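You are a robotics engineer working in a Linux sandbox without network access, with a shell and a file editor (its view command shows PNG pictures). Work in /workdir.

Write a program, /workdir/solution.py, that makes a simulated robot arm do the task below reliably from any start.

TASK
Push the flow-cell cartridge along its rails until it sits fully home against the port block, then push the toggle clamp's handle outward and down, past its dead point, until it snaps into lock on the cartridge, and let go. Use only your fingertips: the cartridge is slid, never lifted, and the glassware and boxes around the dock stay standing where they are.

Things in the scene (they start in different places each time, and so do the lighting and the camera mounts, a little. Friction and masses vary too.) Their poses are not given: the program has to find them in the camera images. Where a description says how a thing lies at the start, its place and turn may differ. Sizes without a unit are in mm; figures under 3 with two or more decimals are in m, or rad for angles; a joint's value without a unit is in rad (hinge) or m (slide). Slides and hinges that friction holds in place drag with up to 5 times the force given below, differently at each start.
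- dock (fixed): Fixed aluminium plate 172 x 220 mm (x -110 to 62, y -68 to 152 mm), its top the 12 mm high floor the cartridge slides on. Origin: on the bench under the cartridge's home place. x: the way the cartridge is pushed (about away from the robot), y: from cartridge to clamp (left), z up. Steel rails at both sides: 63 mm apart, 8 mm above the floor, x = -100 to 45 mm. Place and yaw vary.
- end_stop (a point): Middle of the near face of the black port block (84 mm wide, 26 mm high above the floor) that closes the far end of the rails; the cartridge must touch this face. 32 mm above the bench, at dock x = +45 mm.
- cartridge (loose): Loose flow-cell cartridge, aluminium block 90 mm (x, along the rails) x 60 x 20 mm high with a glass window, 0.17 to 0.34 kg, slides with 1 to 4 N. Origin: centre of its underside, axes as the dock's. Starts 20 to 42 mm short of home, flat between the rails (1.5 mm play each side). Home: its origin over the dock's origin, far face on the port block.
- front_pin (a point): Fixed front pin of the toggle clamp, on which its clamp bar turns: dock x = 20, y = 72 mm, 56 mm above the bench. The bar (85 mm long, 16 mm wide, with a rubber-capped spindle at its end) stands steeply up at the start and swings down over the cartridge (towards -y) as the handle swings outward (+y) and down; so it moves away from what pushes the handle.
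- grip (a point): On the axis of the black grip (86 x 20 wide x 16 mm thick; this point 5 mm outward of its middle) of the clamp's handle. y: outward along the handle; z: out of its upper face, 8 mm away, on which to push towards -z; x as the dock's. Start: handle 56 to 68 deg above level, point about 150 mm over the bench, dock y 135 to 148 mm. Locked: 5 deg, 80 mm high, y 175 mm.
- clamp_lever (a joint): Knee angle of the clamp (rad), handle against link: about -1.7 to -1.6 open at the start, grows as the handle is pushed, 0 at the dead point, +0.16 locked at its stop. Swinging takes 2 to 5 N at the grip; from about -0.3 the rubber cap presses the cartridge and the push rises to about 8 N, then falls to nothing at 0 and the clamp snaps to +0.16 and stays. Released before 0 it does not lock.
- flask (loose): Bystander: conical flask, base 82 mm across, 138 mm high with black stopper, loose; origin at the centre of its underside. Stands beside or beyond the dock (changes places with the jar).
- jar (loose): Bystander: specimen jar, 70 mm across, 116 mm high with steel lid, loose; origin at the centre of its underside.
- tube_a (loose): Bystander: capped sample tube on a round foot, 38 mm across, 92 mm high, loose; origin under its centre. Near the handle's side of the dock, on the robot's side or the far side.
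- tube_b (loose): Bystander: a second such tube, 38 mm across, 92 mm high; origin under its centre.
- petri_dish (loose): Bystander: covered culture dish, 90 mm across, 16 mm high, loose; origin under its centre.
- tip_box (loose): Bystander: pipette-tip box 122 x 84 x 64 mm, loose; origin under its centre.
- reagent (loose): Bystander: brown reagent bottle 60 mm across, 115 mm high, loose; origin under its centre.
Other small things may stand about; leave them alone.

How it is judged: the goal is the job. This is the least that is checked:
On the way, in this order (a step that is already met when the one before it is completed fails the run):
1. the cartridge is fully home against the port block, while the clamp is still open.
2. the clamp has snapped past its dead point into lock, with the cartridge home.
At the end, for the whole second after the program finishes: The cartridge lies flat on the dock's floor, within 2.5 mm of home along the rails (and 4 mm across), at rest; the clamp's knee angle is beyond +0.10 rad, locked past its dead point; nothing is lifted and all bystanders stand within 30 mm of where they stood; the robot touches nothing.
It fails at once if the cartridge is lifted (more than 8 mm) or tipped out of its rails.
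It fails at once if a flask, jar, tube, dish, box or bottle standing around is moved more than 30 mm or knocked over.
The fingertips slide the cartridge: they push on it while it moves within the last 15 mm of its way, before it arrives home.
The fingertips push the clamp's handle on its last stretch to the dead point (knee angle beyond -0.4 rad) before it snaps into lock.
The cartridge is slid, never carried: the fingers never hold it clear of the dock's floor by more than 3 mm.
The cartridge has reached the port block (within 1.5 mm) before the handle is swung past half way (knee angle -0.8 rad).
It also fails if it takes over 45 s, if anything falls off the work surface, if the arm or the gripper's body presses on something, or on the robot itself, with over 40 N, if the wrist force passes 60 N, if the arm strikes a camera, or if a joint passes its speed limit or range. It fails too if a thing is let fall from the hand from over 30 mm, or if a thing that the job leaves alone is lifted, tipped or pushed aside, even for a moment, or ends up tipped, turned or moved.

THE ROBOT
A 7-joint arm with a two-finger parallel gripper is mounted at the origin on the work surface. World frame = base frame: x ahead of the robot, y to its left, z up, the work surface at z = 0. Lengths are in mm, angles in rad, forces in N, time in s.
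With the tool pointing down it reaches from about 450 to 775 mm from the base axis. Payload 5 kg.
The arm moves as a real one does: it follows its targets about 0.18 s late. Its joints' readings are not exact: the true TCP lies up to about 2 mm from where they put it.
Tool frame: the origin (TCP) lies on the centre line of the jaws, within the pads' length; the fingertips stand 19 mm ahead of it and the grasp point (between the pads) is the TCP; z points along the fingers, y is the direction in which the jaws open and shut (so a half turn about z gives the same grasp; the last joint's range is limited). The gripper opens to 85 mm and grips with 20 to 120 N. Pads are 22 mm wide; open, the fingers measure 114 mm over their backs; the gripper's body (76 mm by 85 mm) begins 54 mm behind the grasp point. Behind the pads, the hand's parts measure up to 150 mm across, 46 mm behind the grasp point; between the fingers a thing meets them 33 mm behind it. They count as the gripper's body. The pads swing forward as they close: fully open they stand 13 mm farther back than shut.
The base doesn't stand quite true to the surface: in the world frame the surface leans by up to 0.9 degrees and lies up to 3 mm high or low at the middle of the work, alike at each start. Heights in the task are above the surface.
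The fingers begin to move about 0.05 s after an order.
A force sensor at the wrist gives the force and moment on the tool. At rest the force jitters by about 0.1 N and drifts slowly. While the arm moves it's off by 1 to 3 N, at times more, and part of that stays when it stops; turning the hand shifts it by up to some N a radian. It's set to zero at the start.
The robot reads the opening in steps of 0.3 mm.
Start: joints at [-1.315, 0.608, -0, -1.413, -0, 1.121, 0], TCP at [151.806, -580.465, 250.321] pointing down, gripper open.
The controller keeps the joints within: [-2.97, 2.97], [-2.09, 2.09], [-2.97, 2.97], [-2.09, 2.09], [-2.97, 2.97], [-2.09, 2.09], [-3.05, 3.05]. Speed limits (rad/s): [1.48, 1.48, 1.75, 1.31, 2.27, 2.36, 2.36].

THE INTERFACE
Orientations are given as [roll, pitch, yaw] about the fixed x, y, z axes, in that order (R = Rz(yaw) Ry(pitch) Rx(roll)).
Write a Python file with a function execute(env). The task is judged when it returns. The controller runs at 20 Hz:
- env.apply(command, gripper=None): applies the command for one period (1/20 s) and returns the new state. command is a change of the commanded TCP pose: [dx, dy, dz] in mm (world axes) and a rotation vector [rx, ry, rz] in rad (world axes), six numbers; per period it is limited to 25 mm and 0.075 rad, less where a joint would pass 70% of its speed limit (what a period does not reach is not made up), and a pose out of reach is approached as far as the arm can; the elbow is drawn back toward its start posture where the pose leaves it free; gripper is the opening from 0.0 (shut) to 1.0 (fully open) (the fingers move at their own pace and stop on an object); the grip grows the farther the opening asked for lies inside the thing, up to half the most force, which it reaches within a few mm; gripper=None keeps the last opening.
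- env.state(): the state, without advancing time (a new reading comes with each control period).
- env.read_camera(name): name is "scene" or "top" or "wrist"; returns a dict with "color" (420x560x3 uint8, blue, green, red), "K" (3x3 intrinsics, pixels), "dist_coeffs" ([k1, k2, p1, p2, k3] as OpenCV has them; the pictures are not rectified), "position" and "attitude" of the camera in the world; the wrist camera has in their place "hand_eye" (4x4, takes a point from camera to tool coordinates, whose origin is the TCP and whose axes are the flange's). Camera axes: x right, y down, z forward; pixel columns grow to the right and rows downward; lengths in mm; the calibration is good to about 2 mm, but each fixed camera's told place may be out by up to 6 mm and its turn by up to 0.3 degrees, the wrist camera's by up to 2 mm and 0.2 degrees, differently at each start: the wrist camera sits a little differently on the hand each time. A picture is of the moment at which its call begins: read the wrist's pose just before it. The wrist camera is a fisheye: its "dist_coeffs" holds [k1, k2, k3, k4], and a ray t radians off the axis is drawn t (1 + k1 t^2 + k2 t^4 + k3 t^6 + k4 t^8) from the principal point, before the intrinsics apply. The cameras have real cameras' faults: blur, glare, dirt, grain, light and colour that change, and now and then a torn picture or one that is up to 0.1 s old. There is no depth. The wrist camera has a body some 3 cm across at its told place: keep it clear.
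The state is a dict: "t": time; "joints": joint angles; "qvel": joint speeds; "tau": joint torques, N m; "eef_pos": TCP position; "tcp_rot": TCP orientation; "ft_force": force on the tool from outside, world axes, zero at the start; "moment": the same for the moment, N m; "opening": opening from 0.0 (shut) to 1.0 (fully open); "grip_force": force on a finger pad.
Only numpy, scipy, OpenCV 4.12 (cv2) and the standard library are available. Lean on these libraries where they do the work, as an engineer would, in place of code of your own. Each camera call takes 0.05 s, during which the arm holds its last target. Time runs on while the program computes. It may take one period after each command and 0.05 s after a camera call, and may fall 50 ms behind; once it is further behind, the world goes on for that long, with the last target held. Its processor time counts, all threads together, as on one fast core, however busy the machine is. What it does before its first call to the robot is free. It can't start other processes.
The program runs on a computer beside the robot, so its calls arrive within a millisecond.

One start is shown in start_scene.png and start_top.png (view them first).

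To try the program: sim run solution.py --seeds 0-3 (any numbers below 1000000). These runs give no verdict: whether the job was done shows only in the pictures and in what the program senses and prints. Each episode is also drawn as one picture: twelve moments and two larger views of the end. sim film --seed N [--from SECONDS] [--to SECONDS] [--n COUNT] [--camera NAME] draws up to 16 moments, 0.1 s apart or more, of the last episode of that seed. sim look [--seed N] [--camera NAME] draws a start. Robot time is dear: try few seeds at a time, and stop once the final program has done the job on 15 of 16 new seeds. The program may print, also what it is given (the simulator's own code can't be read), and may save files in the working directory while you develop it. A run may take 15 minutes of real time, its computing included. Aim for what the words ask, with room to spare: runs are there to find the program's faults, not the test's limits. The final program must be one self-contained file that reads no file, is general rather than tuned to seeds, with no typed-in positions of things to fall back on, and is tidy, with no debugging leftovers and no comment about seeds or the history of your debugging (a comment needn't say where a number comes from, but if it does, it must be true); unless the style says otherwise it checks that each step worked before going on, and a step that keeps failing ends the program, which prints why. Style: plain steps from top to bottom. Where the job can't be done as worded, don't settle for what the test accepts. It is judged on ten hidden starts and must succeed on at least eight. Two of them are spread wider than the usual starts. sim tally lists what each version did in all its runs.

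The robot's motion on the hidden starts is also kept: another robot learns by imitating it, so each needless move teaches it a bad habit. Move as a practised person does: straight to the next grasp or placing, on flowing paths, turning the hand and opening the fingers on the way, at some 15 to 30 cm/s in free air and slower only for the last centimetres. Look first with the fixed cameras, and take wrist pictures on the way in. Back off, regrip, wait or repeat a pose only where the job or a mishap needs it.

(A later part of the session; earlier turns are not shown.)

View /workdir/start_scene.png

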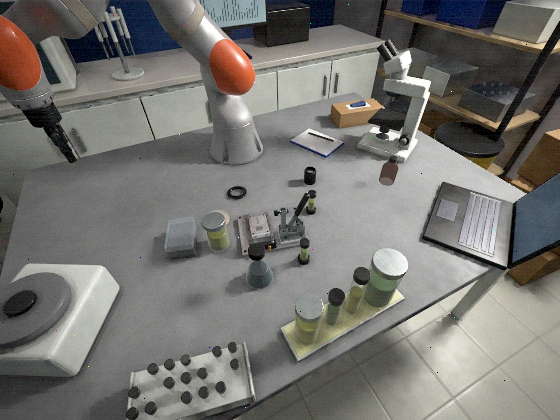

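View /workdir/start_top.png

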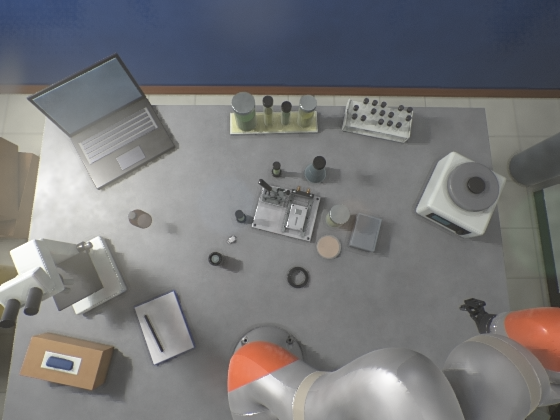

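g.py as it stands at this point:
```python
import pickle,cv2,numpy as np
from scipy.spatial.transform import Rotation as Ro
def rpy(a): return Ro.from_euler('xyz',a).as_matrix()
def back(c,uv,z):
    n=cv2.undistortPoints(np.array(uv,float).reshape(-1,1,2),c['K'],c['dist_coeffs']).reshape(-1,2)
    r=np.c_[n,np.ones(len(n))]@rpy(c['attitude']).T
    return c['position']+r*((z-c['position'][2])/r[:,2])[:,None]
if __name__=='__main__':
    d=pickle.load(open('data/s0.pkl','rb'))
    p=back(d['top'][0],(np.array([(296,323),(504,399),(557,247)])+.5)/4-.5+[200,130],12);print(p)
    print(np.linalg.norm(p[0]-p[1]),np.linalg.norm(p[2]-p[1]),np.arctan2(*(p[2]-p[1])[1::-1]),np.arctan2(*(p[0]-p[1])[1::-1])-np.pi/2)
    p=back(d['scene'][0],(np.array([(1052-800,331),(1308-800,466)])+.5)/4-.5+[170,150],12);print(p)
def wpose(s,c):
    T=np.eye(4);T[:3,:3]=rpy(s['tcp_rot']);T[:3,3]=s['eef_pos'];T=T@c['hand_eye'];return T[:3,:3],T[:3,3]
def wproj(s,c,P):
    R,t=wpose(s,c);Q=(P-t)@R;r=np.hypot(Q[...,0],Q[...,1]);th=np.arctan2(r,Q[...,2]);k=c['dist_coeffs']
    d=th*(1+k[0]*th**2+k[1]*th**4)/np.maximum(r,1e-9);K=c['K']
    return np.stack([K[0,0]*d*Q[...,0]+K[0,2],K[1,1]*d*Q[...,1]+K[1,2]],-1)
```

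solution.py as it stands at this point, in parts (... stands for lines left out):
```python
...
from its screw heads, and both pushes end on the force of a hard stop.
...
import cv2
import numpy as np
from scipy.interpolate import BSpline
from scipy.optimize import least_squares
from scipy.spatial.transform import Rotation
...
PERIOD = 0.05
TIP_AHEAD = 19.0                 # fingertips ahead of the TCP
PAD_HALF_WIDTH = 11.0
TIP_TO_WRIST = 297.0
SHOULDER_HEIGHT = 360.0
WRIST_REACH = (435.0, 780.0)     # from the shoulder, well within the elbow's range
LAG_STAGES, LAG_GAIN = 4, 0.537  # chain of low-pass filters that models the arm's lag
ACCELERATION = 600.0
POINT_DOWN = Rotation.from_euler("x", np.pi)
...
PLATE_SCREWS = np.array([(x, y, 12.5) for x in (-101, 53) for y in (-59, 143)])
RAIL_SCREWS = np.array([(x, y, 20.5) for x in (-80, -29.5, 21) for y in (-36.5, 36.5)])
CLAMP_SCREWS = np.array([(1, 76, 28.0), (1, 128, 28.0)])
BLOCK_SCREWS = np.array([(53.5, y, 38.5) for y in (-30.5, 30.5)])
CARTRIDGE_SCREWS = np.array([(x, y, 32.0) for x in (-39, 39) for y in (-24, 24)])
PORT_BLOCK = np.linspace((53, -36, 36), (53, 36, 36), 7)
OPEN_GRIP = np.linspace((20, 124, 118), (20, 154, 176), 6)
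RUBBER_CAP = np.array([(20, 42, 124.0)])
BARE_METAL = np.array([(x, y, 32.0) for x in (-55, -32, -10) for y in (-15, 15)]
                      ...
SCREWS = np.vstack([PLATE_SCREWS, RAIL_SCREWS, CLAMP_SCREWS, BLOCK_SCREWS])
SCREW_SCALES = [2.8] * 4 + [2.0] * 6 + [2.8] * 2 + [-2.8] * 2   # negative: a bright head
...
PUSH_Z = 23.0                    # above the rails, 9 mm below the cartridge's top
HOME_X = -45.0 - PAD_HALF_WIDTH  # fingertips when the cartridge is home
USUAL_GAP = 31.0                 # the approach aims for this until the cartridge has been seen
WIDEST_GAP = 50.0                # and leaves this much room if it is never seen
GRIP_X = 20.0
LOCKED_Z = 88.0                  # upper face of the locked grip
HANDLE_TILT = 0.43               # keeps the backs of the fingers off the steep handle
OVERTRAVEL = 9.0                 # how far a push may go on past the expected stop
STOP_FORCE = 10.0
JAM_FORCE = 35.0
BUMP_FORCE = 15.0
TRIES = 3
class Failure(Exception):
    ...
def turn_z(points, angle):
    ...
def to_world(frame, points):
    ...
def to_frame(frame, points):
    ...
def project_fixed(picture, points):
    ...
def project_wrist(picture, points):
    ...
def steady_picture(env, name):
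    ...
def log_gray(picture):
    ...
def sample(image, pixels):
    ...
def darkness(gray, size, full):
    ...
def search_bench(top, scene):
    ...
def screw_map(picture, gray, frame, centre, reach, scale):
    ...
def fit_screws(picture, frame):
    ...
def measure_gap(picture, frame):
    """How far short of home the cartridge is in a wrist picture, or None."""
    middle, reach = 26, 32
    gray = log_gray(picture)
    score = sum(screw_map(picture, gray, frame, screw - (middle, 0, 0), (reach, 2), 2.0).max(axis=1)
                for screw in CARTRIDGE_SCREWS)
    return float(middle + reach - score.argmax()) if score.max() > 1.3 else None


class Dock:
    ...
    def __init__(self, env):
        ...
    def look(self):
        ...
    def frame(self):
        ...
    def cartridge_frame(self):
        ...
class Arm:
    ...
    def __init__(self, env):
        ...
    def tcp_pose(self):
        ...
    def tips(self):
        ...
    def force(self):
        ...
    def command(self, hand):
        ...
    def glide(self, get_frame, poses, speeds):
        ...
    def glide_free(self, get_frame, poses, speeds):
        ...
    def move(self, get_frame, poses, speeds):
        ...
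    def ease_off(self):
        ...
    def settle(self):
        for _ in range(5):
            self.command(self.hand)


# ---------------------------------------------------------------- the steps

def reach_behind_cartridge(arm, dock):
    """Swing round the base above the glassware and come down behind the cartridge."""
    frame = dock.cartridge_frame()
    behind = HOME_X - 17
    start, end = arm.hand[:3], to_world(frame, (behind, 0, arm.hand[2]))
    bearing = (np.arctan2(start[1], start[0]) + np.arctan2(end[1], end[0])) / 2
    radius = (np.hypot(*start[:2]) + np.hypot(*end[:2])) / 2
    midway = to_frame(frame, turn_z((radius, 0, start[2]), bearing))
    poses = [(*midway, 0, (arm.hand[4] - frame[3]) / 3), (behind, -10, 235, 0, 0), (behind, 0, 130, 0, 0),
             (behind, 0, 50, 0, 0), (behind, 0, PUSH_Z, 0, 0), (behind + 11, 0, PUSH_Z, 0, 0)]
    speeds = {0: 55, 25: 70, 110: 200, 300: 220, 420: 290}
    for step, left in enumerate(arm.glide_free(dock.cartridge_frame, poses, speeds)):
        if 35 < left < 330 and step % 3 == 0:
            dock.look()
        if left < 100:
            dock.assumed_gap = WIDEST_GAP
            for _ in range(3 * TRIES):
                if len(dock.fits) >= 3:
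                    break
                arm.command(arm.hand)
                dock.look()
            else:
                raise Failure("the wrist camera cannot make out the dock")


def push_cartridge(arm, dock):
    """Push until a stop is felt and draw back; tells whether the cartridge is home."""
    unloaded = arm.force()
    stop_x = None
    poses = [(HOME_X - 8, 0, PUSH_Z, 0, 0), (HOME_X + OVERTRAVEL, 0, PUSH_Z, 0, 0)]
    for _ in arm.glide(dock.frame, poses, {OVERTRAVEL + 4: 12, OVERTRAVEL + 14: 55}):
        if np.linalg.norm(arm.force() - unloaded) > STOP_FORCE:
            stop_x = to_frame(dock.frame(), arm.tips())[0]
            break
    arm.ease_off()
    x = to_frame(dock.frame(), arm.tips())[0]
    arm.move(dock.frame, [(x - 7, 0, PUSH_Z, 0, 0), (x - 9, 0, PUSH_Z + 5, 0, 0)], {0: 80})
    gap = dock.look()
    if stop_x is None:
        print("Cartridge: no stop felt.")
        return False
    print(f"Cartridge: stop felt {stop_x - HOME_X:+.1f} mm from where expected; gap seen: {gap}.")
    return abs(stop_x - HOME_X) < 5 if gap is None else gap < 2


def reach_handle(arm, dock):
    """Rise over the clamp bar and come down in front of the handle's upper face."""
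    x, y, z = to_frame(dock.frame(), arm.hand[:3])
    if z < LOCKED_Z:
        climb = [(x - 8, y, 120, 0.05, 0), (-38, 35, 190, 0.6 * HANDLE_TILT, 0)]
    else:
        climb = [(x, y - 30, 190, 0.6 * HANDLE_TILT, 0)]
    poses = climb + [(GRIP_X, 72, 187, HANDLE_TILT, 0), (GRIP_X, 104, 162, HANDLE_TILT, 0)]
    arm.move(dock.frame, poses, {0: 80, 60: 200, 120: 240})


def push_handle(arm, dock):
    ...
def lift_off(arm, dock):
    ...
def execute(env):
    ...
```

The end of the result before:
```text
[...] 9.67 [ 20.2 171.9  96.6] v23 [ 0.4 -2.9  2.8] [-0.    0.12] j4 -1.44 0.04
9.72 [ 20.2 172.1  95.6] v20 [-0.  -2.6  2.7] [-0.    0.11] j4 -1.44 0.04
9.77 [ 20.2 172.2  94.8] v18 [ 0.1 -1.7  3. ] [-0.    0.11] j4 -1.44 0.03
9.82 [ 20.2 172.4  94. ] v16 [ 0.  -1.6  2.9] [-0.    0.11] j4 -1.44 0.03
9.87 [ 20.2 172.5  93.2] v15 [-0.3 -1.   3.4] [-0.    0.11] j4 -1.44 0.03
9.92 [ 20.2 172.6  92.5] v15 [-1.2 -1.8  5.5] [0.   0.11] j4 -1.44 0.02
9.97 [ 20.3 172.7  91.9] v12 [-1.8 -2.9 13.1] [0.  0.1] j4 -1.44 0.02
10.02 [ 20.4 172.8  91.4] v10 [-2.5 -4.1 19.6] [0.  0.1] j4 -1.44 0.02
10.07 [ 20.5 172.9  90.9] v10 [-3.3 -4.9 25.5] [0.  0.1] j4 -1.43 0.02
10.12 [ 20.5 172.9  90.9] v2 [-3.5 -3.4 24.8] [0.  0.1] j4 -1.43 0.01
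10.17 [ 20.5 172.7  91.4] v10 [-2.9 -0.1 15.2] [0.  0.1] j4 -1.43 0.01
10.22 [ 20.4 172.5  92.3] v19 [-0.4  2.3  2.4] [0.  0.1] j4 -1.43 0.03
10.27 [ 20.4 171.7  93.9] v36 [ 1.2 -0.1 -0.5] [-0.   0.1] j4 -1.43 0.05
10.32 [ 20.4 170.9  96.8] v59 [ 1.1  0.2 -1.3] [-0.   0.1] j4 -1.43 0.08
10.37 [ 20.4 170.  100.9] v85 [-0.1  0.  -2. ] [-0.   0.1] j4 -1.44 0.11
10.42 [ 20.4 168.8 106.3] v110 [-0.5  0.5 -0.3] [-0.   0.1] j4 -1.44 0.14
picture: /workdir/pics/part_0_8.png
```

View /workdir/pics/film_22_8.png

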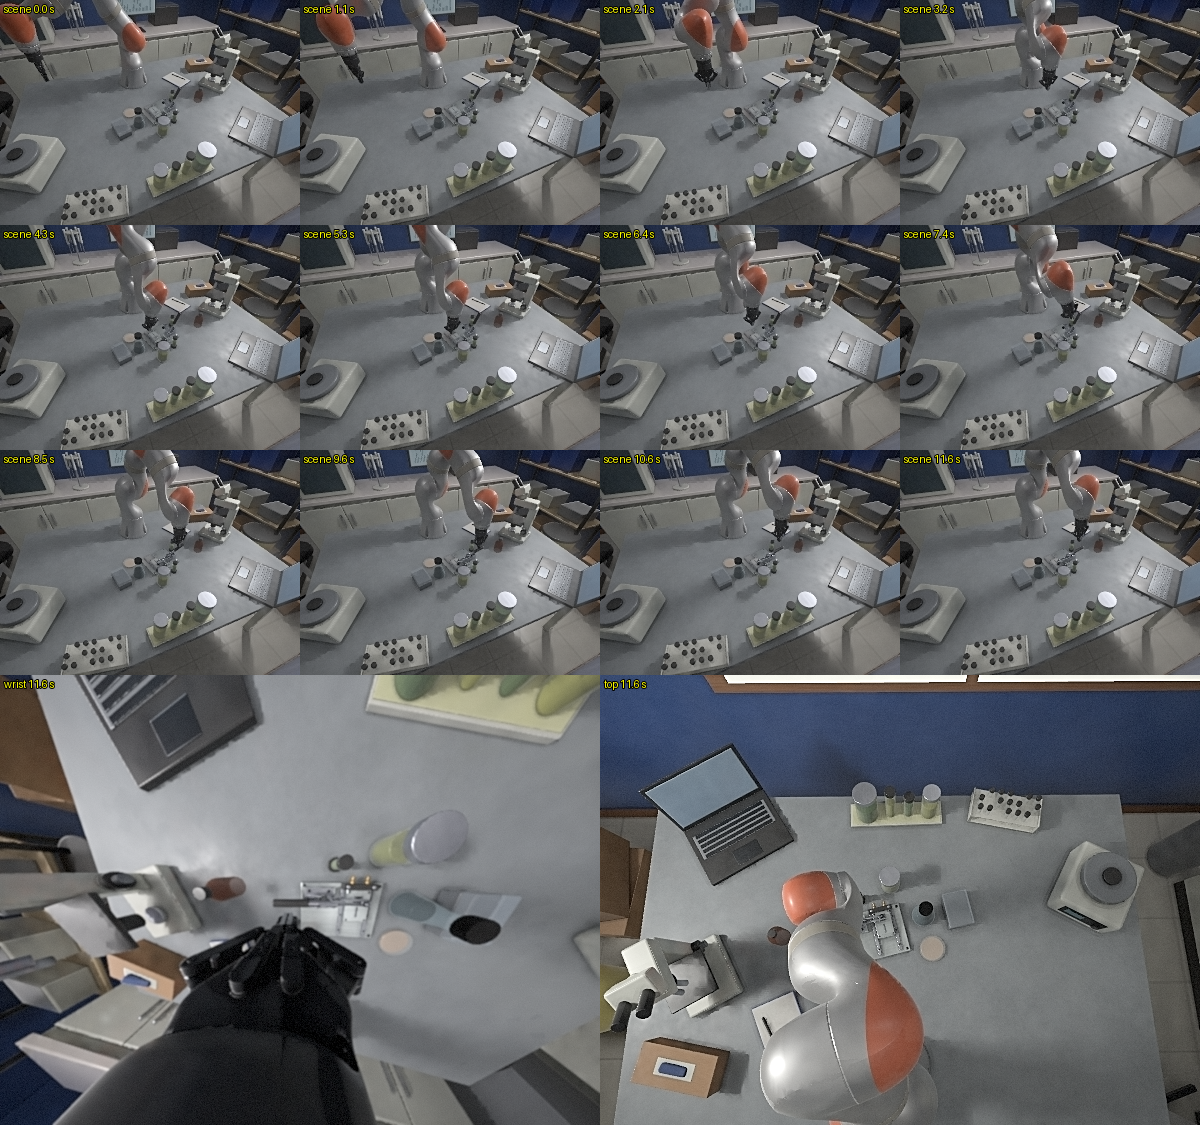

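```bash
cd /workdir; sim film --seed 11 --from 8.2 --to 11 --n 12 --camera wrist; ls pics | grep part
```

View /workdir/pics/part_0_8.png

```text
picture: /workdir/pics/part_1_11.png
part_0_8.png
part_1_11.png
```

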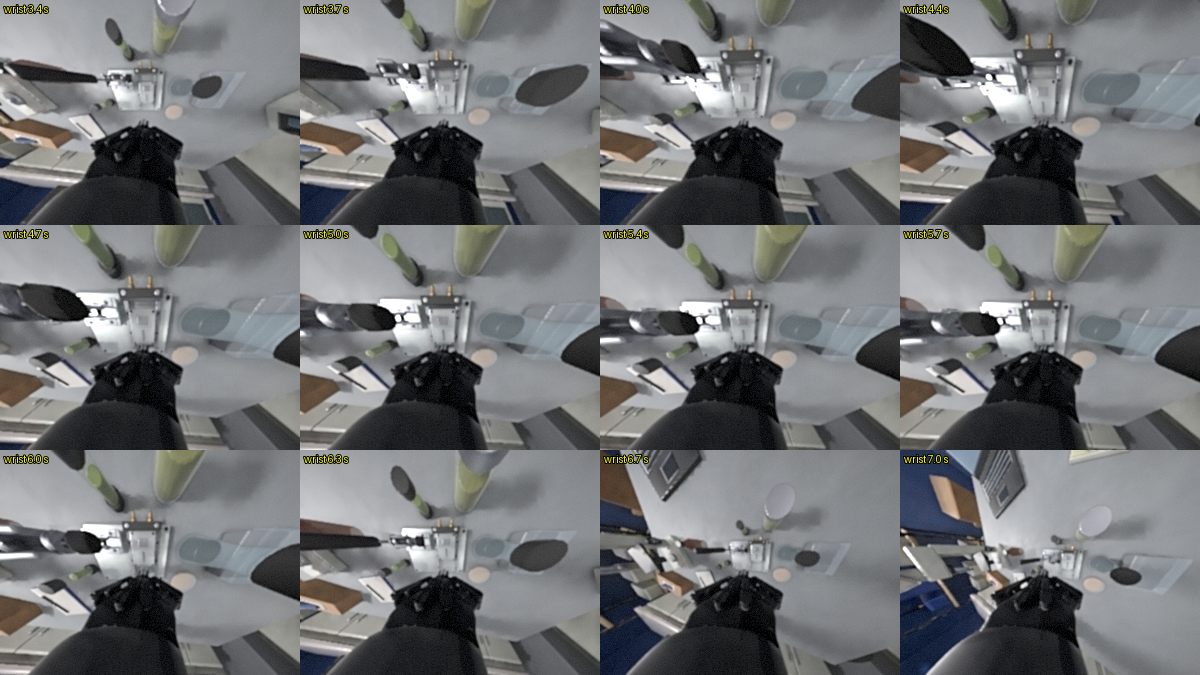

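View /workdir/pics/part_1_11.png

```bash
cd /workdir; sim film --seed 11 --from 12.2 --to 12.3 --n 1 --camera scene; python3 - <<'E'
import pickle,glob,numpy as np,solution as S,cv2
from g import wpose
np.set_printoptions(suppress=True,linewidth=200)
out=[]
for f in sorted(glob.glob('data/r*.pkl')):
    d=pickle.load(open(f,'rb'));print(f)
    for k,(n,s,c) in enumerate([p for p in d['pics'] if p[0]=='wrist']):
        R,t=wpose(s,c);T=np.eye(4);T[:3,:3]=R;T[:3,3]=t;c['pose']=T
        fit=S.fit_screws(c,d['rough']);g=S.log_gray(c)
        m=[S.screw_map(c,g,fit,x,(2,2),sc).max() for x,sc in zip(S.SCREWS,S.SCREW_SCALES)]
        gs=sum(S.screw_map(c,g,fit,x-(26,0,0),(32,2),2.).max(1) for x in S.CARTRIDGE_SCREWS);i=gs.argmax();b=gs.max();gs[max(0,i-6):i+7]=0
        if k in(0,3,7,8):print(k,np.round(m,1),'gap %d %.2f %.2f'%(58-i,b,gs.max()))
        if k in(0,4,8): out.append(c['color'][60:300,140:420])
cv2.imwrite('a.png',np.vstack([np.hstack(out[i::3]) for i in range(3)]))
E
```

View /workdir/a.png

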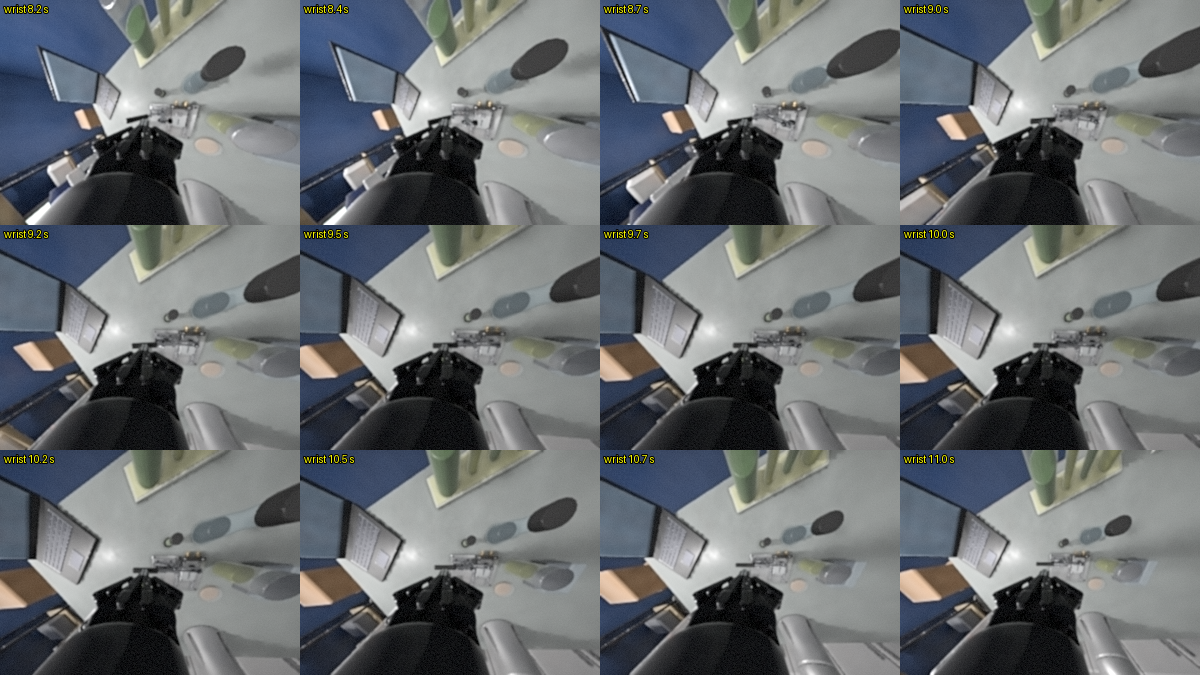

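```text
picture: /workdir/pics/part_2_11.png
data/r468_24.pkl
0 [0.8 0.  0.8 0.  0.3 0.  0.6 0.  0.4 0.  0.7 0.2 0.8 0.8] gap 23 1.60 0.54
3 [0.9 0.8 0.9 0.6 0.7 0.7 0.7 0.7 0.7 0.7 0.8 0.7 0.9 0.9] gap 22 2.95 0.99
7 [0.9 0.9 0.9 0.  0.8 0.8 0.9 0.9 0.9 0.8 0.8 0.5 0.9 0.9] gap 22 3.45 0.93
8 [0.7 0.9 0.9 0.  0.7 0.8 0.9 0.9 0.9 0.8 0.8 0.  0.9 0.9] gap -1 3.46 1.12
data/r532_24.pkl
0 [0.8 0.2 0.9 0.  0.3 0.4 0.4 0.  0.2 0.3 0.4 0.2 0.9 0.8] gap 39 0.80 0.62
3 [0.8 0.7 0.9 0.8 0.7 0.7 0.7 0.7 0.8 0.7 0.8 0.8 0.9 0.9] gap 38 2.73 0.88
7 [0.9 0.8 0.9 0.1 0.8 0.9 0.8 0.9 0.9 0.9 0.9 0.9 0.9 0.9] gap 38 3.34 1.05
8 [0.  0.9 0.9 0.5 0.7 0.9 0.8 0.9 0.8 0.9 0.9 0.8 0.9 0.9] gap -1 3.37 1.35
data/r568_-96.pkl
0 [0.8 0.6 0.6 0.3 0.  0.3 0.3 0.  0.1 0.  0.6 0.6 0.7 0.7] gap 27 0.90 0.47
3 [0.9 0.8 0.8 0.  0.5 0.6 0.7 0.7 0.5 0.6 0.8 0.8 0.9 0.9] gap 26 2.78 0.98
7 [0.9 0.8 0.9 0.  0.8 0.8 0.8 0.8 0.8 0.8 0.8 0.9 0.9 0.9] gap 26 3.39 1.28
8 [0.1 0.8 0.9 0.6 0.5 0.6 0.8 0.8 0.8 0.8 0.7 0.8 0.9 0.9] gap 0 3.32 0.73
data/r588_-180.pkl
0 [0.7 0.1 0.8 0.  0.5 0.4 0.6 0.  0.5 0.2 0.7 0.6 0.8 0.8] gap 23 0.58 0.44
3 [0.8 0.2 0.8 0.  0.6 0.4 0.7 0.7 0.6 0.5 0.8 0.8 0.8 0.8] gap 24 1.79 0.71
7 [0.8 0.  0.8 0.  0.8 0.8 0.9 0.8 0.8 0.8 0.8 0.8 0.9 0.9] gap 24 3.07 0.81
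8 [0.1 0.  0.9 0.  0.5 0.5 0.8 0.7 0.9 0.8 0.8 0.8 0.9 0.9] gap -1 3.17 1.20
data/r604_136.pkl
0 [0.8 0.8 0.7 0.1 0.3 0.4 0.6 0.3 0.5 0.2 0.7 0.7 0.8 0.8] gap 35 1.99 0.62
3 [0.8 0.8 0.8 0.  0.5 0.7 0.6 0.8 0.6 0.5 0.8 0.7 0.8 0.9] gap 35 2.68 0.91
7 [0.9 0.9 0.8 0.  0.8 0.8 0.8 0.8 0.8 0.7 0.8 0.8 0.9 0.9] gap 35 3.28 0.89
8 [0.2 0.9 0.9 0.8 0.5 0.2 0.8 0.8 0.9 0.8 0.8 0.8 0.9 0.9] gap -1 3.27 1.35
```

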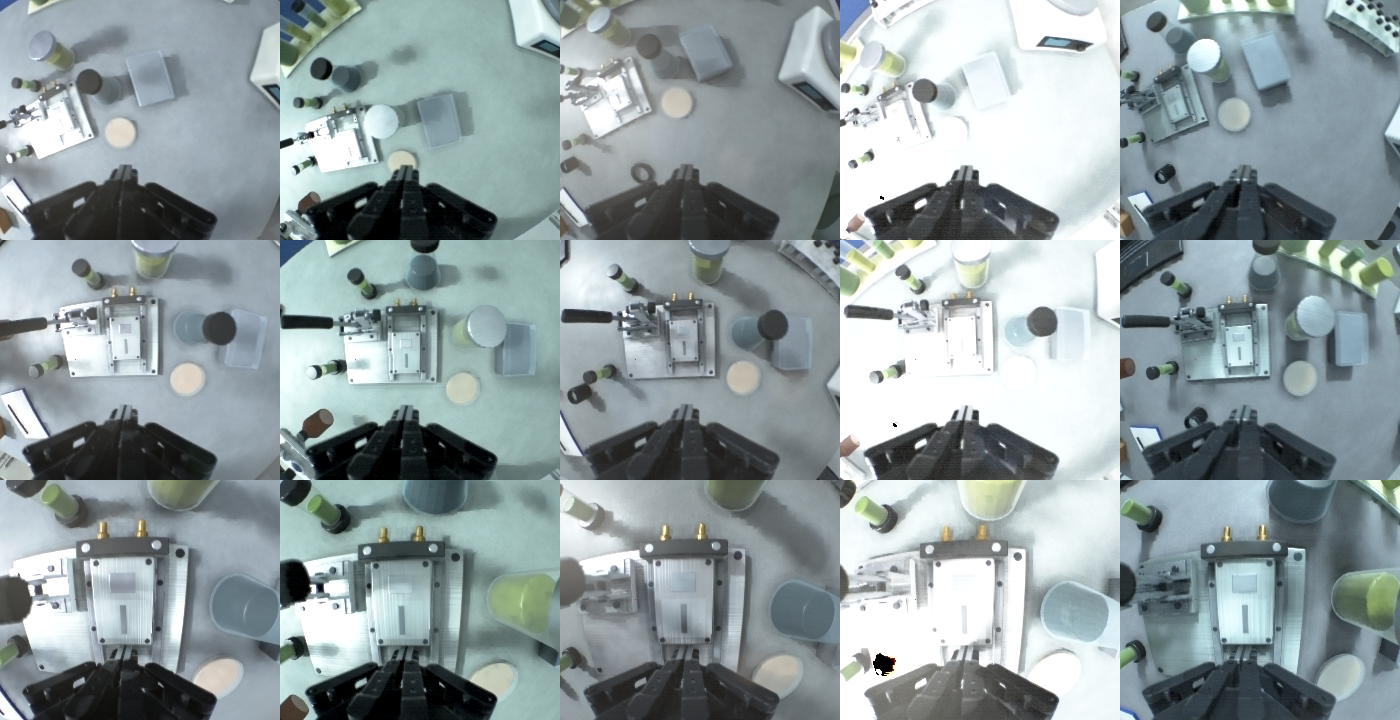

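```bash
cd /workdir; python3 - <<'E'
s=open('solution.py').read()
def rep(a,b):
    global s
    assert s.count(a)==1,a
    s=s.replace(a,b)
rep("if score.max() > 1.3","if score.max() > 1.5")
rep('''            for _ in range(3 * TRIES):
                if len(dock.fits) >= 3:
                    break
                arm.command(arm.hand)
                dock.look()
            else:
                raise Failure("the wrist camera cannot make out the dock")
''','''            confirm_dock(arm, dock)
''')
rep('''def reach_behind_cartridge(''','''def confirm_dock(arm, dock):
    """Hover for more pictures if fewer than three have shown the dock so far."""
    for _ in range(3 * TRIES):
        if len(dock.fits) >= 3:
            return
        arm.command(arm.hand)
        dock.look()
    if not dock.fits:
        raise Failure("the wrist camera cannot make out the dock")


def reach_behind_cartridge(''')
rep('''        if left < 100:
            dock.assumed_gap = WIDEST_GAP
            confirm_dock(arm, dock)
''','''        if left < 100 and not confirmed:
            confirm_dock(arm, dock)
            dock.assumed_gap, confirmed = WIDEST_GAP, True
''')
rep('''    for step, left in enumerate(arm.glide_free(dock.cartridge_frame''','''    confirmed = False
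    for step, left in enumerate(arm.glide_free(dock.cartridge_frame''')
rep('''    poses = [(HOME_X - 8, 0, PUSH_Z, 0, 0), (HOME_X + OVERTRAVEL, 0, PUSH_Z, 0, 0)]
''','''    x = to_frame(dock.frame(), arm.hand[:3])[0]
    poses = [(ahead, 0, PUSH_Z, 0, 0) for ahead in (x + 1, x + 3, HOME_X + OVERTRAVEL)]
''')
rep('''    if z < LOCKED_Z:
''','''    if z < LOCKED_Z:   # from behind the cartridge
''')
rep('''    else:
        climb''','''    else:              # from above the grip, for another try
        climb''')
rep('''    print(f"Cartridge: stop felt {stop_x - HOME_X:+.1f} mm from where expected; gap seen: {gap}.")
''','''    seen = "gap not seen" if gap is None else f"gap seen {gap:.0f} mm"
    print(f"Cartridge: stop felt {stop_x - HOME_X:+.1f} mm from where expected, {seen}.")
''')
open('solution.py','w').write(s)
E
cat solution.py - wrap.txt > dev.py <<'E'

def _faulty(fn,name,value):
    calls=[]
    def f(*a):
        g=globals();old=g[name]
        if not calls: g[name]=value
        calls.append(1)
        try: return fn(*a)
        finally: g[name]=old
    return f
push_cartridge=_faulty(push_cartridge,'HOME_X',-75.)
push_handle=_faulty(push_handle,'JAM_FORCE',5.5)
E
sim run dev.py --seeds 3
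```

```text
seed 3: ran (15.6 s, 0.05 s of it while the program computed)
  peaks (forces smoothed over 0.04 s; joint_speed as a share of its limit): {'wrist_N': 21.59, 'joint_speed': 0.46}
  printed:
    Cartridge: no stop felt.
    Cartridge: stop felt +1.4 mm from where expected, gap seen -1 mm.
    Handle: push ended with 6 N, +57.1 mm from the locked height.
    Handle: push ended with 14 N, +2.4 mm from the locked height.
    Done: the cartridge is home and the clamp is locked.
    key 624_-104 rough [ 6.24e+02 -1.04e+02  0.00e+00  1.05e-01] fit [ 6.17582e+02 -1.02623e+02 -1.19100e+00  7.30000e-02] gaps [39.0, 40.0, 40.0, 39.0, 39.0, 39.0, 39.0, 11.0, -1.0, 0.0] 11 of 15
seed 3 drawn, picture: /workdir/pics/film_23_3.png
1 run
```

```bash
cd /workdir; sim run solution.py --seeds 100-103 | grep -v drawn
```

```text
seed 100: ran (12.01 s, 0.11 s of it while the program computed)
  peaks (forces smoothed over 0.04 s; joint_speed as a share of its limit): {'wrist_N': 22.13, 'joint_speed': 0.37}
  printed:
    Cartridge: stop felt +2.4 mm from where expected, gap seen 0 mm.
    Handle: push ended with 17 N, +2.5 mm from the locked height.
    Done: the cartridge is home and the clamp is locked.
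seed 101: ran (11.44 s, 0.09 s of it while the program computed)
  peaks (forces smoothed over 0.04 s; joint_speed as a share of its limit): {'wrist_N': 21.08, 'joint_speed': 0.46}
  printed:
    Cartridge: stop felt +2.2 mm from where expected, gap seen 0 mm.
    Handle: push ended with 12 N, +3.0 mm from the locked height.
    Done: the cartridge is home and the clamp is locked.
seed 102: ran (11.35 s, 0.1 s of it while the program computed)
  peaks (forces smoothed over 0.04 s; joint_speed as a share of its limit): {'wrist_N': 21.43, 'joint_speed': 0.43}
  printed:
    Cartridge: stop felt +0.8 mm from where expected, gap seen -1 mm.
    Handle: push ended with 16 N, +4.6 mm from the locked height.
    Done: the cartridge is home and the clamp is locked.
seed 103: ran (11.57 s, 0.12 s of it while the program computed)
  peaks (forces smoothed over 0.04 s; joint_speed as a share of its limit): {'wrist_N': 18.48, 'joint_speed': 0.41}
  printed:
    Cartridge: stop felt +2.0 mm from where expected, gap seen 0 mm.
    Handle: push ended with 12 N, +3.7 mm from the locked height.
    Done: the cartridge is home and the clamp is locked.
4 run
```

```bash
cd /workdir; sim run solution.py --seeds 104-109 | grep -v drawn
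```

View /workdir/pics/film_24_102.png

```text
seed 104: ran (11.92 s, 0.12 s of it while the program computed)
  peaks (forces smoothed over 0.04 s; joint_speed as a share of its limit): {'wrist_N': 18.73, 'joint_speed': 0.35}
  printed:
    Cartridge: stop felt +2.3 mm from where expected, gap seen -1 mm.
    Handle: push ended with 13 N, +3.0 mm from the locked height.
    Done: the cartridge is home and the clamp is locked.
seed 105: ran (11.77 s, 0.07 s of it while the program computed)
  peaks (forces smoothed over 0.04 s; joint_speed as a share of its limit): {'wrist_N': 21.38, 'joint_speed': 0.42}
  printed:
    Cartridge: stop felt +0.8 mm from where expected, gap seen -1 mm.
    Handle: push ended with 10 N, +3.7 mm from the locked height.
    Done: the cartridge is home and the clamp is locked.
seed 106: ran (11.35 s, 0.1 s of it while the program computed)
  peaks (forces smoothed over 0.04 s; joint_speed as a share of its limit): {'wrist_N': 17.85, 'joint_speed': 0.46}
  printed:
    Cartridge: stop felt +1.0 mm from where expected, gap seen -1 mm.
    Handle: push ended with 13 N, +2.3 mm from the locked height.
    Done: the cartridge is home and the clamp is locked.
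seed 107: ran (11.41 s, 0.11 s of it while the program computed)
  peaks (forces smoothed over 0.04 s; joint_speed as a share of its limit): {'wrist_N': 22.81, 'joint_speed': 0.47}
  printed:
    Cartridge: stop felt +0.9 mm from where expected, gap seen -1 mm.
    Handle: push ended with 17 N, +3.2 mm from the locked height.
    Done: the cartridge is home and the clamp is locked.
seed 108: ran (11.96 s, 0.11 s of it while the program computed)
  peaks (forces smoothed over 0.04 s; joint_speed as a share of its limit): {'wrist_N': 25.11, 'joint_speed': 0.36}
  printed:
    Cartridge: stop felt +2.7 mm from where expected, gap seen -1 mm.
    Handle: push ended with 18 N, +4.6 mm from the locked height.
    Done: the cartridge is home and the clamp is locked.
seed 109: ran (11.85 s, 0.1 s of it while the program computed)
  peaks (forces smoothed over 0.04 s; joint_speed as a share of its limit): {'wrist_N': 21.0, 'joint_speed': 0.4}
  printed:
    Cartridge: stop felt +0.8 mm from where expected, gap seen -1 mm.
    Handle: push ended with 16 N, +2.5 mm from the locked height.
    Done: the cartridge is home and the clamp is locked.
6 run
```

```text
The path /workdir/pics/film_24_102.png does not exist. Please provide a valid path.
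```

```bash
cd /workdir; sim run solution.py --seeds 110-115 | grep -v drawn; sim tally | tail -4; python3 - <<'E'
import glob,cv2,numpy as np
im=[cv2.imread(glob.glob(f'pics/film_*_{s}.png')[0])[675:,:600][130:290,200:420] for s in range(100,116)]
im=[cv2.resize(i,None,fx=2,fy=2,interpolation=cv2.INTER_CUBIC) for i in im]
cv2.imwrite('a.png',np.vstack([np.hstack(im[i:i+4]) for i in range(0,16,4)]))
E
```

View /workdir/a.png

```text
seed 110: ran (11.67 s, 0.12 s of it while the program computed)
  peaks (forces smoothed over 0.04 s; joint_speed as a share of its limit): {'wrist_N': 22.76, 'joint_speed': 0.39}
  printed:
    Cartridge: stop felt +2.0 mm from where expected, gap seen -1 mm.
    Handle: push ended with 17 N, +2.4 mm from the locked height.
    Done: the cartridge is home and the clamp is locked.
seed 111: ran (11.36 s, 0.11 s of it while the program computed)
  peaks (forces smoothed over 0.04 s; joint_speed as a share of its limit): {'wrist_N': 20.83, 'joint_speed': 0.37}
  printed:
    Cartridge: stop felt +1.6 mm from where expected, gap seen -1 mm.
    Handle: push ended with 15 N, +3.0 mm from the locked height.
    Done: the cartridge is home and the clamp is locked.
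seed 112: ran (12.62 s, 0.12 s of it while the program computed)
  peaks (forces smoothed over 0.04 s; joint_speed as a share of its limit): {'wrist_N': 20.95, 'joint_speed': 0.36}
  printed:
    Cartridge: stop felt +1.2 mm from where expected, gap seen -1 mm.
    Handle: push ended with 16 N, +2.4 mm from the locked height.
    Done: the cartridge is home and the clamp is locked.
seed 113: ran (10.86 s, 0.11 s of it while the program computed)
  peaks (forces smoothed over 0.04 s; joint_speed as a share of its limit): {'wrist_N': 19.03, 'joint_speed': 0.38}
  printed:
    Cartridge: stop felt -0.7 mm from where expected, gap seen -1 mm.
    Handle: push ended with 12 N, +3.6 mm from the locked height.
    Done: the cartridge is home and the clamp is locked.
seed 114: ran (11.35 s, 0.05 s of it while the program computed)
  peaks (forces smoothed over 0.04 s; joint_speed as a share of its limit): {'wrist_N': 23.12, 'joint_speed': 0.36}
  printed:
    Cartridge: stop felt +1.7 mm from where expected, gap seen -1 mm.
    Handle: push ended with 16 N, +3.0 mm from the locked height.
    Done: the cartridge is home and the clamp is locked.
seed 115: ran (11.56 s, 0.06 s of it while the program computed)
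  peaks (forces smoothed over 0.04 s; joint_speed as a share of its limit): {'wrist_N': 26.27, 'joint_speed': 0.39}
  printed:
    Cartridge: stop felt +0.2 mm from where expected, gap seen -1 mm.
    Handle: push ended with 21 N, +4.5 mm from the locked height.
    Done: the cartridge is home and the clamp is locked.
6 run
version 5, dev.py: 2 runs, on seeds 0,9; peak wrist force 20 N, highest fall 0 mm, largest shift of a thing to be left alone 0 mm
version 6, dev.py: 3 runs, on seeds 1,8,11; peak wrist force 25 N, highest fall 0 mm
version 7, dev.py: 1 runs, on seeds 3; peak wrist force 22 N, highest fall 0 mm, largest shift of a thing to be left alone 0 mm
version 8, solution.py as it stands: 16 runs, on seeds 100-115; peak wrist force 26 N, highest fall 0 mm, largest shift of a thing to be left alone 0 mm
```

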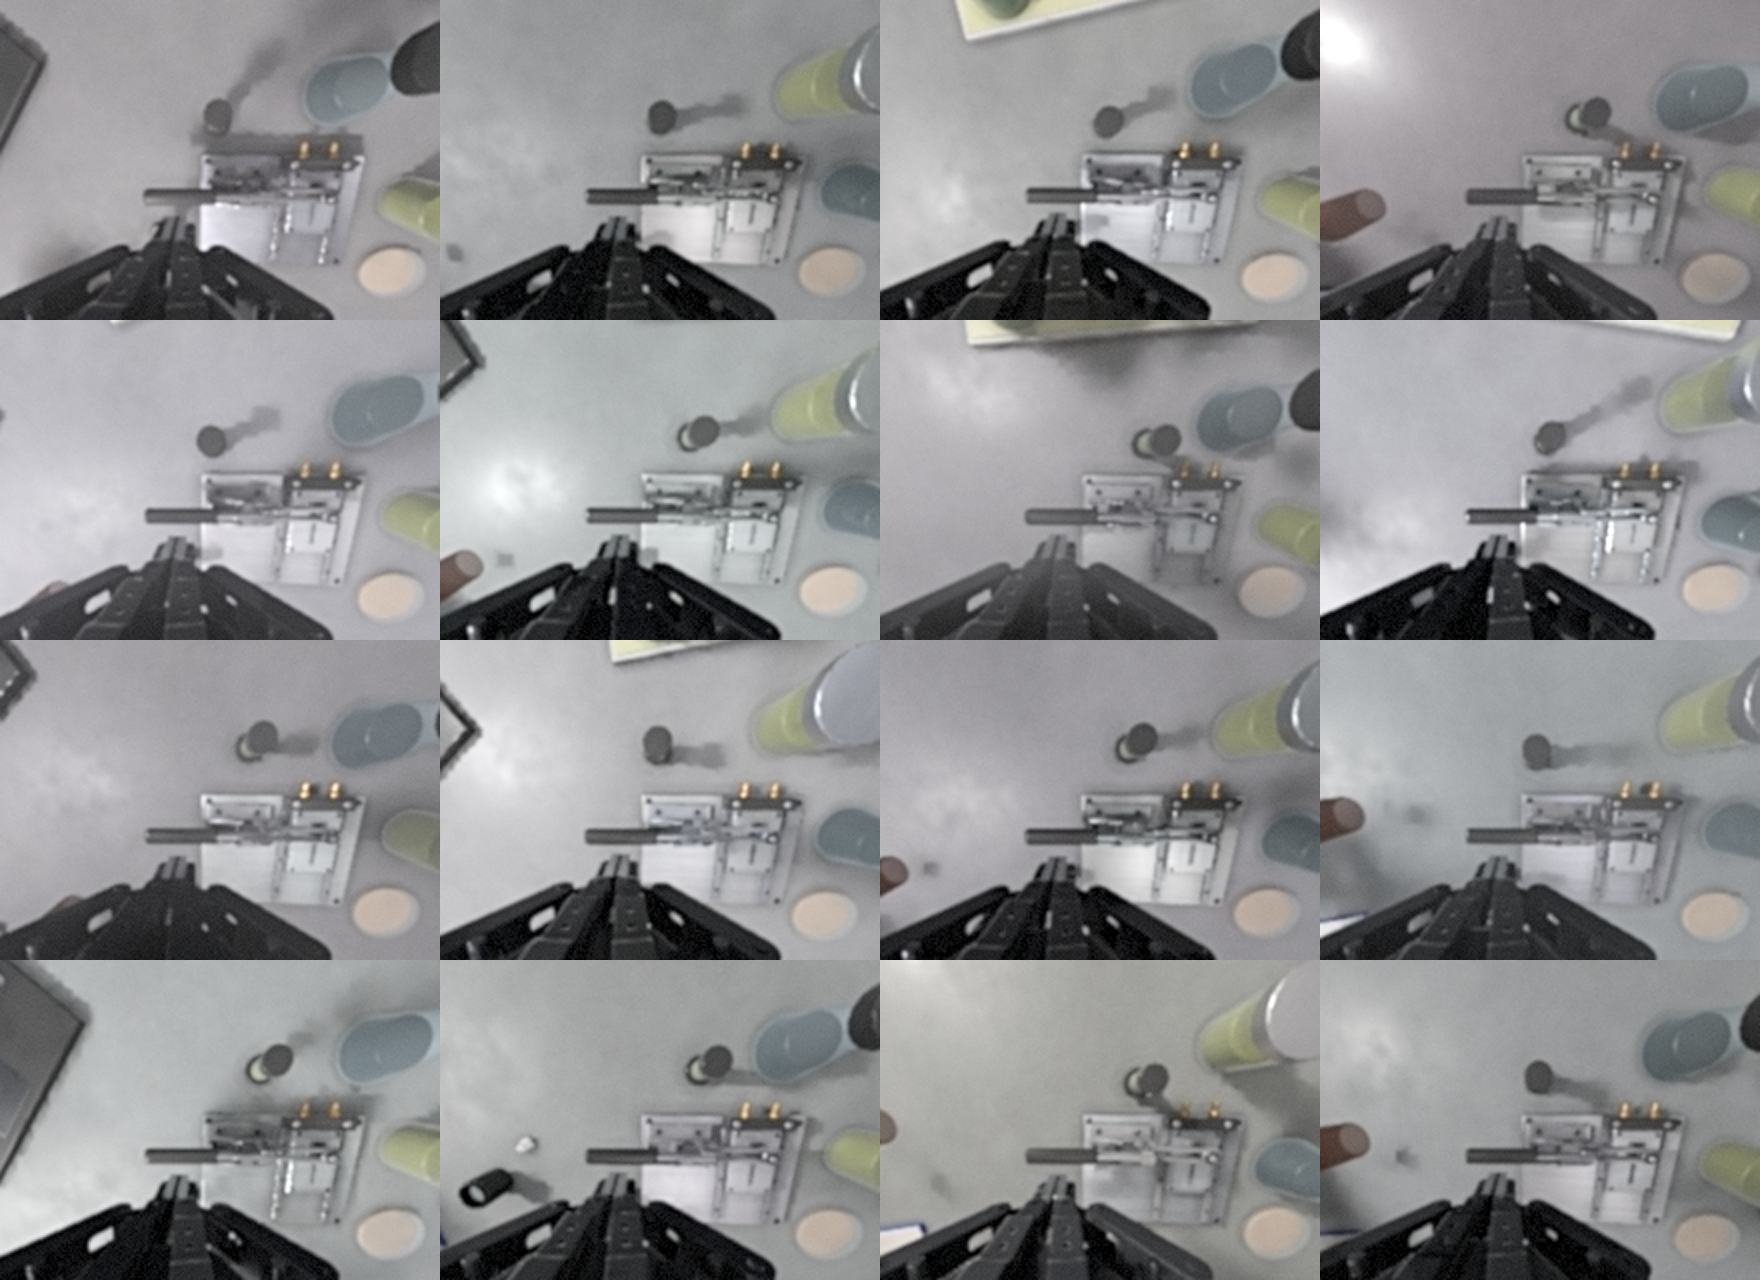

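```bash
cd /workdir; sim tally; sed -n '325,460p' solution.py; grep -n -i -E "seed|debug|open\(|pickle" solution.py
```

```text
version 1, probe0.py: 1 runs, on seeds 0; peak wrist force 0 N, highest fall 0 mm, largest shift of a thing to be left alone 0 mm
version 2, probe1.py: 1 runs, on seeds 0; peak wrist force 68 N, highest fall 0 mm, largest shift of a thing to be left alone 0 mm
version 3, probe1.py: 1 runs, on seeds 0; peak wrist force 22 N, highest fall 0 mm, largest shift of a thing to be left alone 0 mm
version 4, probe0.py: 14 runs, on seeds 1-14; peak wrist force 0 N, highest fall 0 mm, largest shift of a thing to be left alone 0 mm
version 5, dev.py: 2 runs, on seeds 0,9; peak wrist force 20 N, highest fall 0 mm, largest shift of a thing to be left alone 0 mm
version 6, dev.py: 3 runs, on seeds 1,8,11; peak wrist force 25 N, highest fall 0 mm
version 7, dev.py: 1 runs, on seeds 3; peak wrist force 22 N, highest fall 0 mm, largest shift of a thing to be left alone 0 mm
version 8, solution.py as it stands: 16 runs, on seeds 100-115; peak wrist force 26 N, highest fall 0 mm, largest shift of a thing to be left alone 0 mm
        """A glide on which nothing should be touched, except while leaving a contact."""
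        for step, left in enumerate(self.glide(get_frame, poses, speeds)):
            if step > 6 and np.linalg.norm(self.force()) > BUMP_FORCE:
                self.ease_off()
                raise Failure("the hand met something in free air")
            yield left

    def move(self, get_frame, poses, speeds):
        for _ in self.glide_free(get_frame, poses, speeds):
            pass

    def ease_off(self):
        """Stop pressing: take the target back to where the fingertips are."""
        self.speed = 0.0
        self.command(np.append(self.tips(), self.hand[3:]))

    def settle(self):
        for _ in range(5):
            self.command(self.hand)


# ---------------------------------------------------------------- the steps

def confirm_dock(arm, dock):
    """Hover for more pictures if fewer than three have shown the dock so far."""
    for _ in range(3 * TRIES):
        if len(dock.fits) >= 3:
            return
        arm.command(arm.hand)
        dock.look()
    if not dock.fits:
        raise Failure("the wrist camera cannot make out the dock")


def reach_behind_cartridge(arm, dock):
    """Swing round the base above the glassware and come down behind the cartridge."""
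    frame = dock.cartridge_frame()
    behind = HOME_X - 17
    start, end = arm.hand[:3], to_world(frame, (behind, 0, arm.hand[2]))
    bearing = (np.arctan2(start[1], start[0]) + np.arctan2(end[1], end[0])) / 2
    radius = (np.hypot(*start[:2]) + np.hypot(*end[:2])) / 2
    midway = to_frame(frame, turn_z((radius, 0, start[2]), bearing))
    poses = [(*midway, 0, (arm.hand[4] - frame[3]) / 3), (behind, -10, 235, 0, 0), (behind, 0, 130, 0, 0),
             (behind, 0, 50, 0, 0), (behind, 0, PUSH_Z, 0, 0), (behind + 11, 0, PUSH_Z, 0, 0)]
    speeds = {0: 55, 25: 70, 110: 200, 300: 220, 420: 290}
    confirmed = False
    for step, left in enumerate(arm.glide_free(dock.cartridge_frame, poses, speeds)):
        if 35 < left < 330 and step % 3 == 0:
            dock.look()
        if left < 100 and not confirmed:
            confirm_dock(arm, dock)
            dock.assumed_gap, confirmed = WIDEST_GAP, True


def push_cartridge(arm, dock):
    """Push until a stop is felt and draw back; tells whether the cartridge is home."""
    unloaded = arm.force()
    stop_x = None
    x = to_frame(dock.frame(), arm.hand[:3])[0]
    poses = [(ahead, 0, PUSH_Z, 0, 0) for ahead in (x + 1, x + 3, HOME_X + OVERTRAVEL)]
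    for _ in arm.glide(dock.frame, poses, {OVERTRAVEL + 4: 12, OVERTRAVEL + 14: 55}):
        if np.linalg.norm(arm.force() - unloaded) > STOP_FORCE:
            stop_x = to_frame(dock.frame(), arm.tips())[0]
            break
    arm.ease_off()
    x = to_frame(dock.frame(), arm.tips())[0]
    arm.move(dock.frame, [(x - 7, 0, PUSH_Z, 0, 0), (x - 9, 0, PUSH_Z + 5, 0, 0)], {0: 80})
    gap = dock.look()
    if stop_x is None:
        print("Cartridge: no stop felt.")
        return False
    seen = "gap not seen" if gap is None else f"gap seen {gap:.0f} mm"
    print(f"Cartridge: stop felt {stop_x - HOME_X:+.1f} mm from where expected, {seen}.")
    return abs(stop_x - HOME_X) < 5 if gap is None else gap < 2


def reach_handle(arm, dock):
    """Rise over the clamp bar and come down in front of the handle's upper face."""
    x, y, z = to_frame(dock.frame(), arm.hand[:3])
    if z < LOCKED_Z:   # from behind the cartridge
        climb = [(x - 8, y, 120, 0.05, 0), (-38, 35, 190, 0.6 * HANDLE_TILT, 0)]
    else:              # from above the grip, for another try
        climb = [(x, y - 30, 190, 0.6 * HANDLE_TILT, 0)]
    poses = climb + [(GRIP_X, 72, 187, HANDLE_TILT, 0), (GRIP_X, 104, 162, HANDLE_TILT, 0)]
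    arm.move(dock.frame, poses, {0: 80, 60: 200, 120: 240})


def push_handle(arm, dock):
    """Swing the handle down to its stop; tells whether it is locked."""
    unloaded = arm.force()
    poses = [(GRIP_X, 135, 150, HANDLE_TILT, 0), (GRIP_X, 166, 126, 0.6 * HANDLE_TILT, 0),
             (GRIP_X, 174, 102, 0.25 * HANDLE_TILT, 0), (GRIP_X, 174, LOCKED_Z - OVERTRAVEL, 0.2 * HANDLE_TILT, 0)]
    speeds = {OVERTRAVEL + 6: 14, OVERTRAVEL + 18: 45, OVERTRAVEL + 45: 80}
    slackest = np.inf
    for _ in arm.glide(dock.frame, poses, speeds):
        push = np.linalg.norm(arm.force() - unloaded)
        height = to_frame(dock.frame(), arm.tips())[2] - LOCKED_Z
        # Towards the dead point the push only falls, so a new rise is the stop beyond it.
        if height < 12:
            slackest = min(slackest, push)
        stopped = push > slackest + STOP_FORCE
        if stopped or push > JAM_FORCE:
            break
    arm.ease_off()
    print(f"Handle: push ended with {push:.0f} N, {height:+.1f} mm from the locked height.")
    return stopped and abs(height) < 8


def lift_off(arm, dock):
    """Take the fingertips up and away from the grip."""
    x, y, z = to_frame(dock.frame(), arm.hand[:3])
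    arm.move(dock.frame, [(x, y - 15, z + 70, arm.hand[3], 0)], {0: 40, 30: 170})
    arm.settle()


def execute(env):
    try:
        dock = Dock(env)
        arm = Arm(env)
        reach_behind_cartridge(arm, dock)

        for _ in range(TRIES):
            if push_cartridge(arm, dock):
                break
        else:
            raise Failure("the cartridge does not reach the port block")

        for _ in range(TRIES):
            reach_handle(arm, dock)
            locked = push_handle(arm, dock)
            lift_off(arm, dock)
            if locked:
                break
            dock.look()
        else:
            raise Failure("the clamp does not lock")
```

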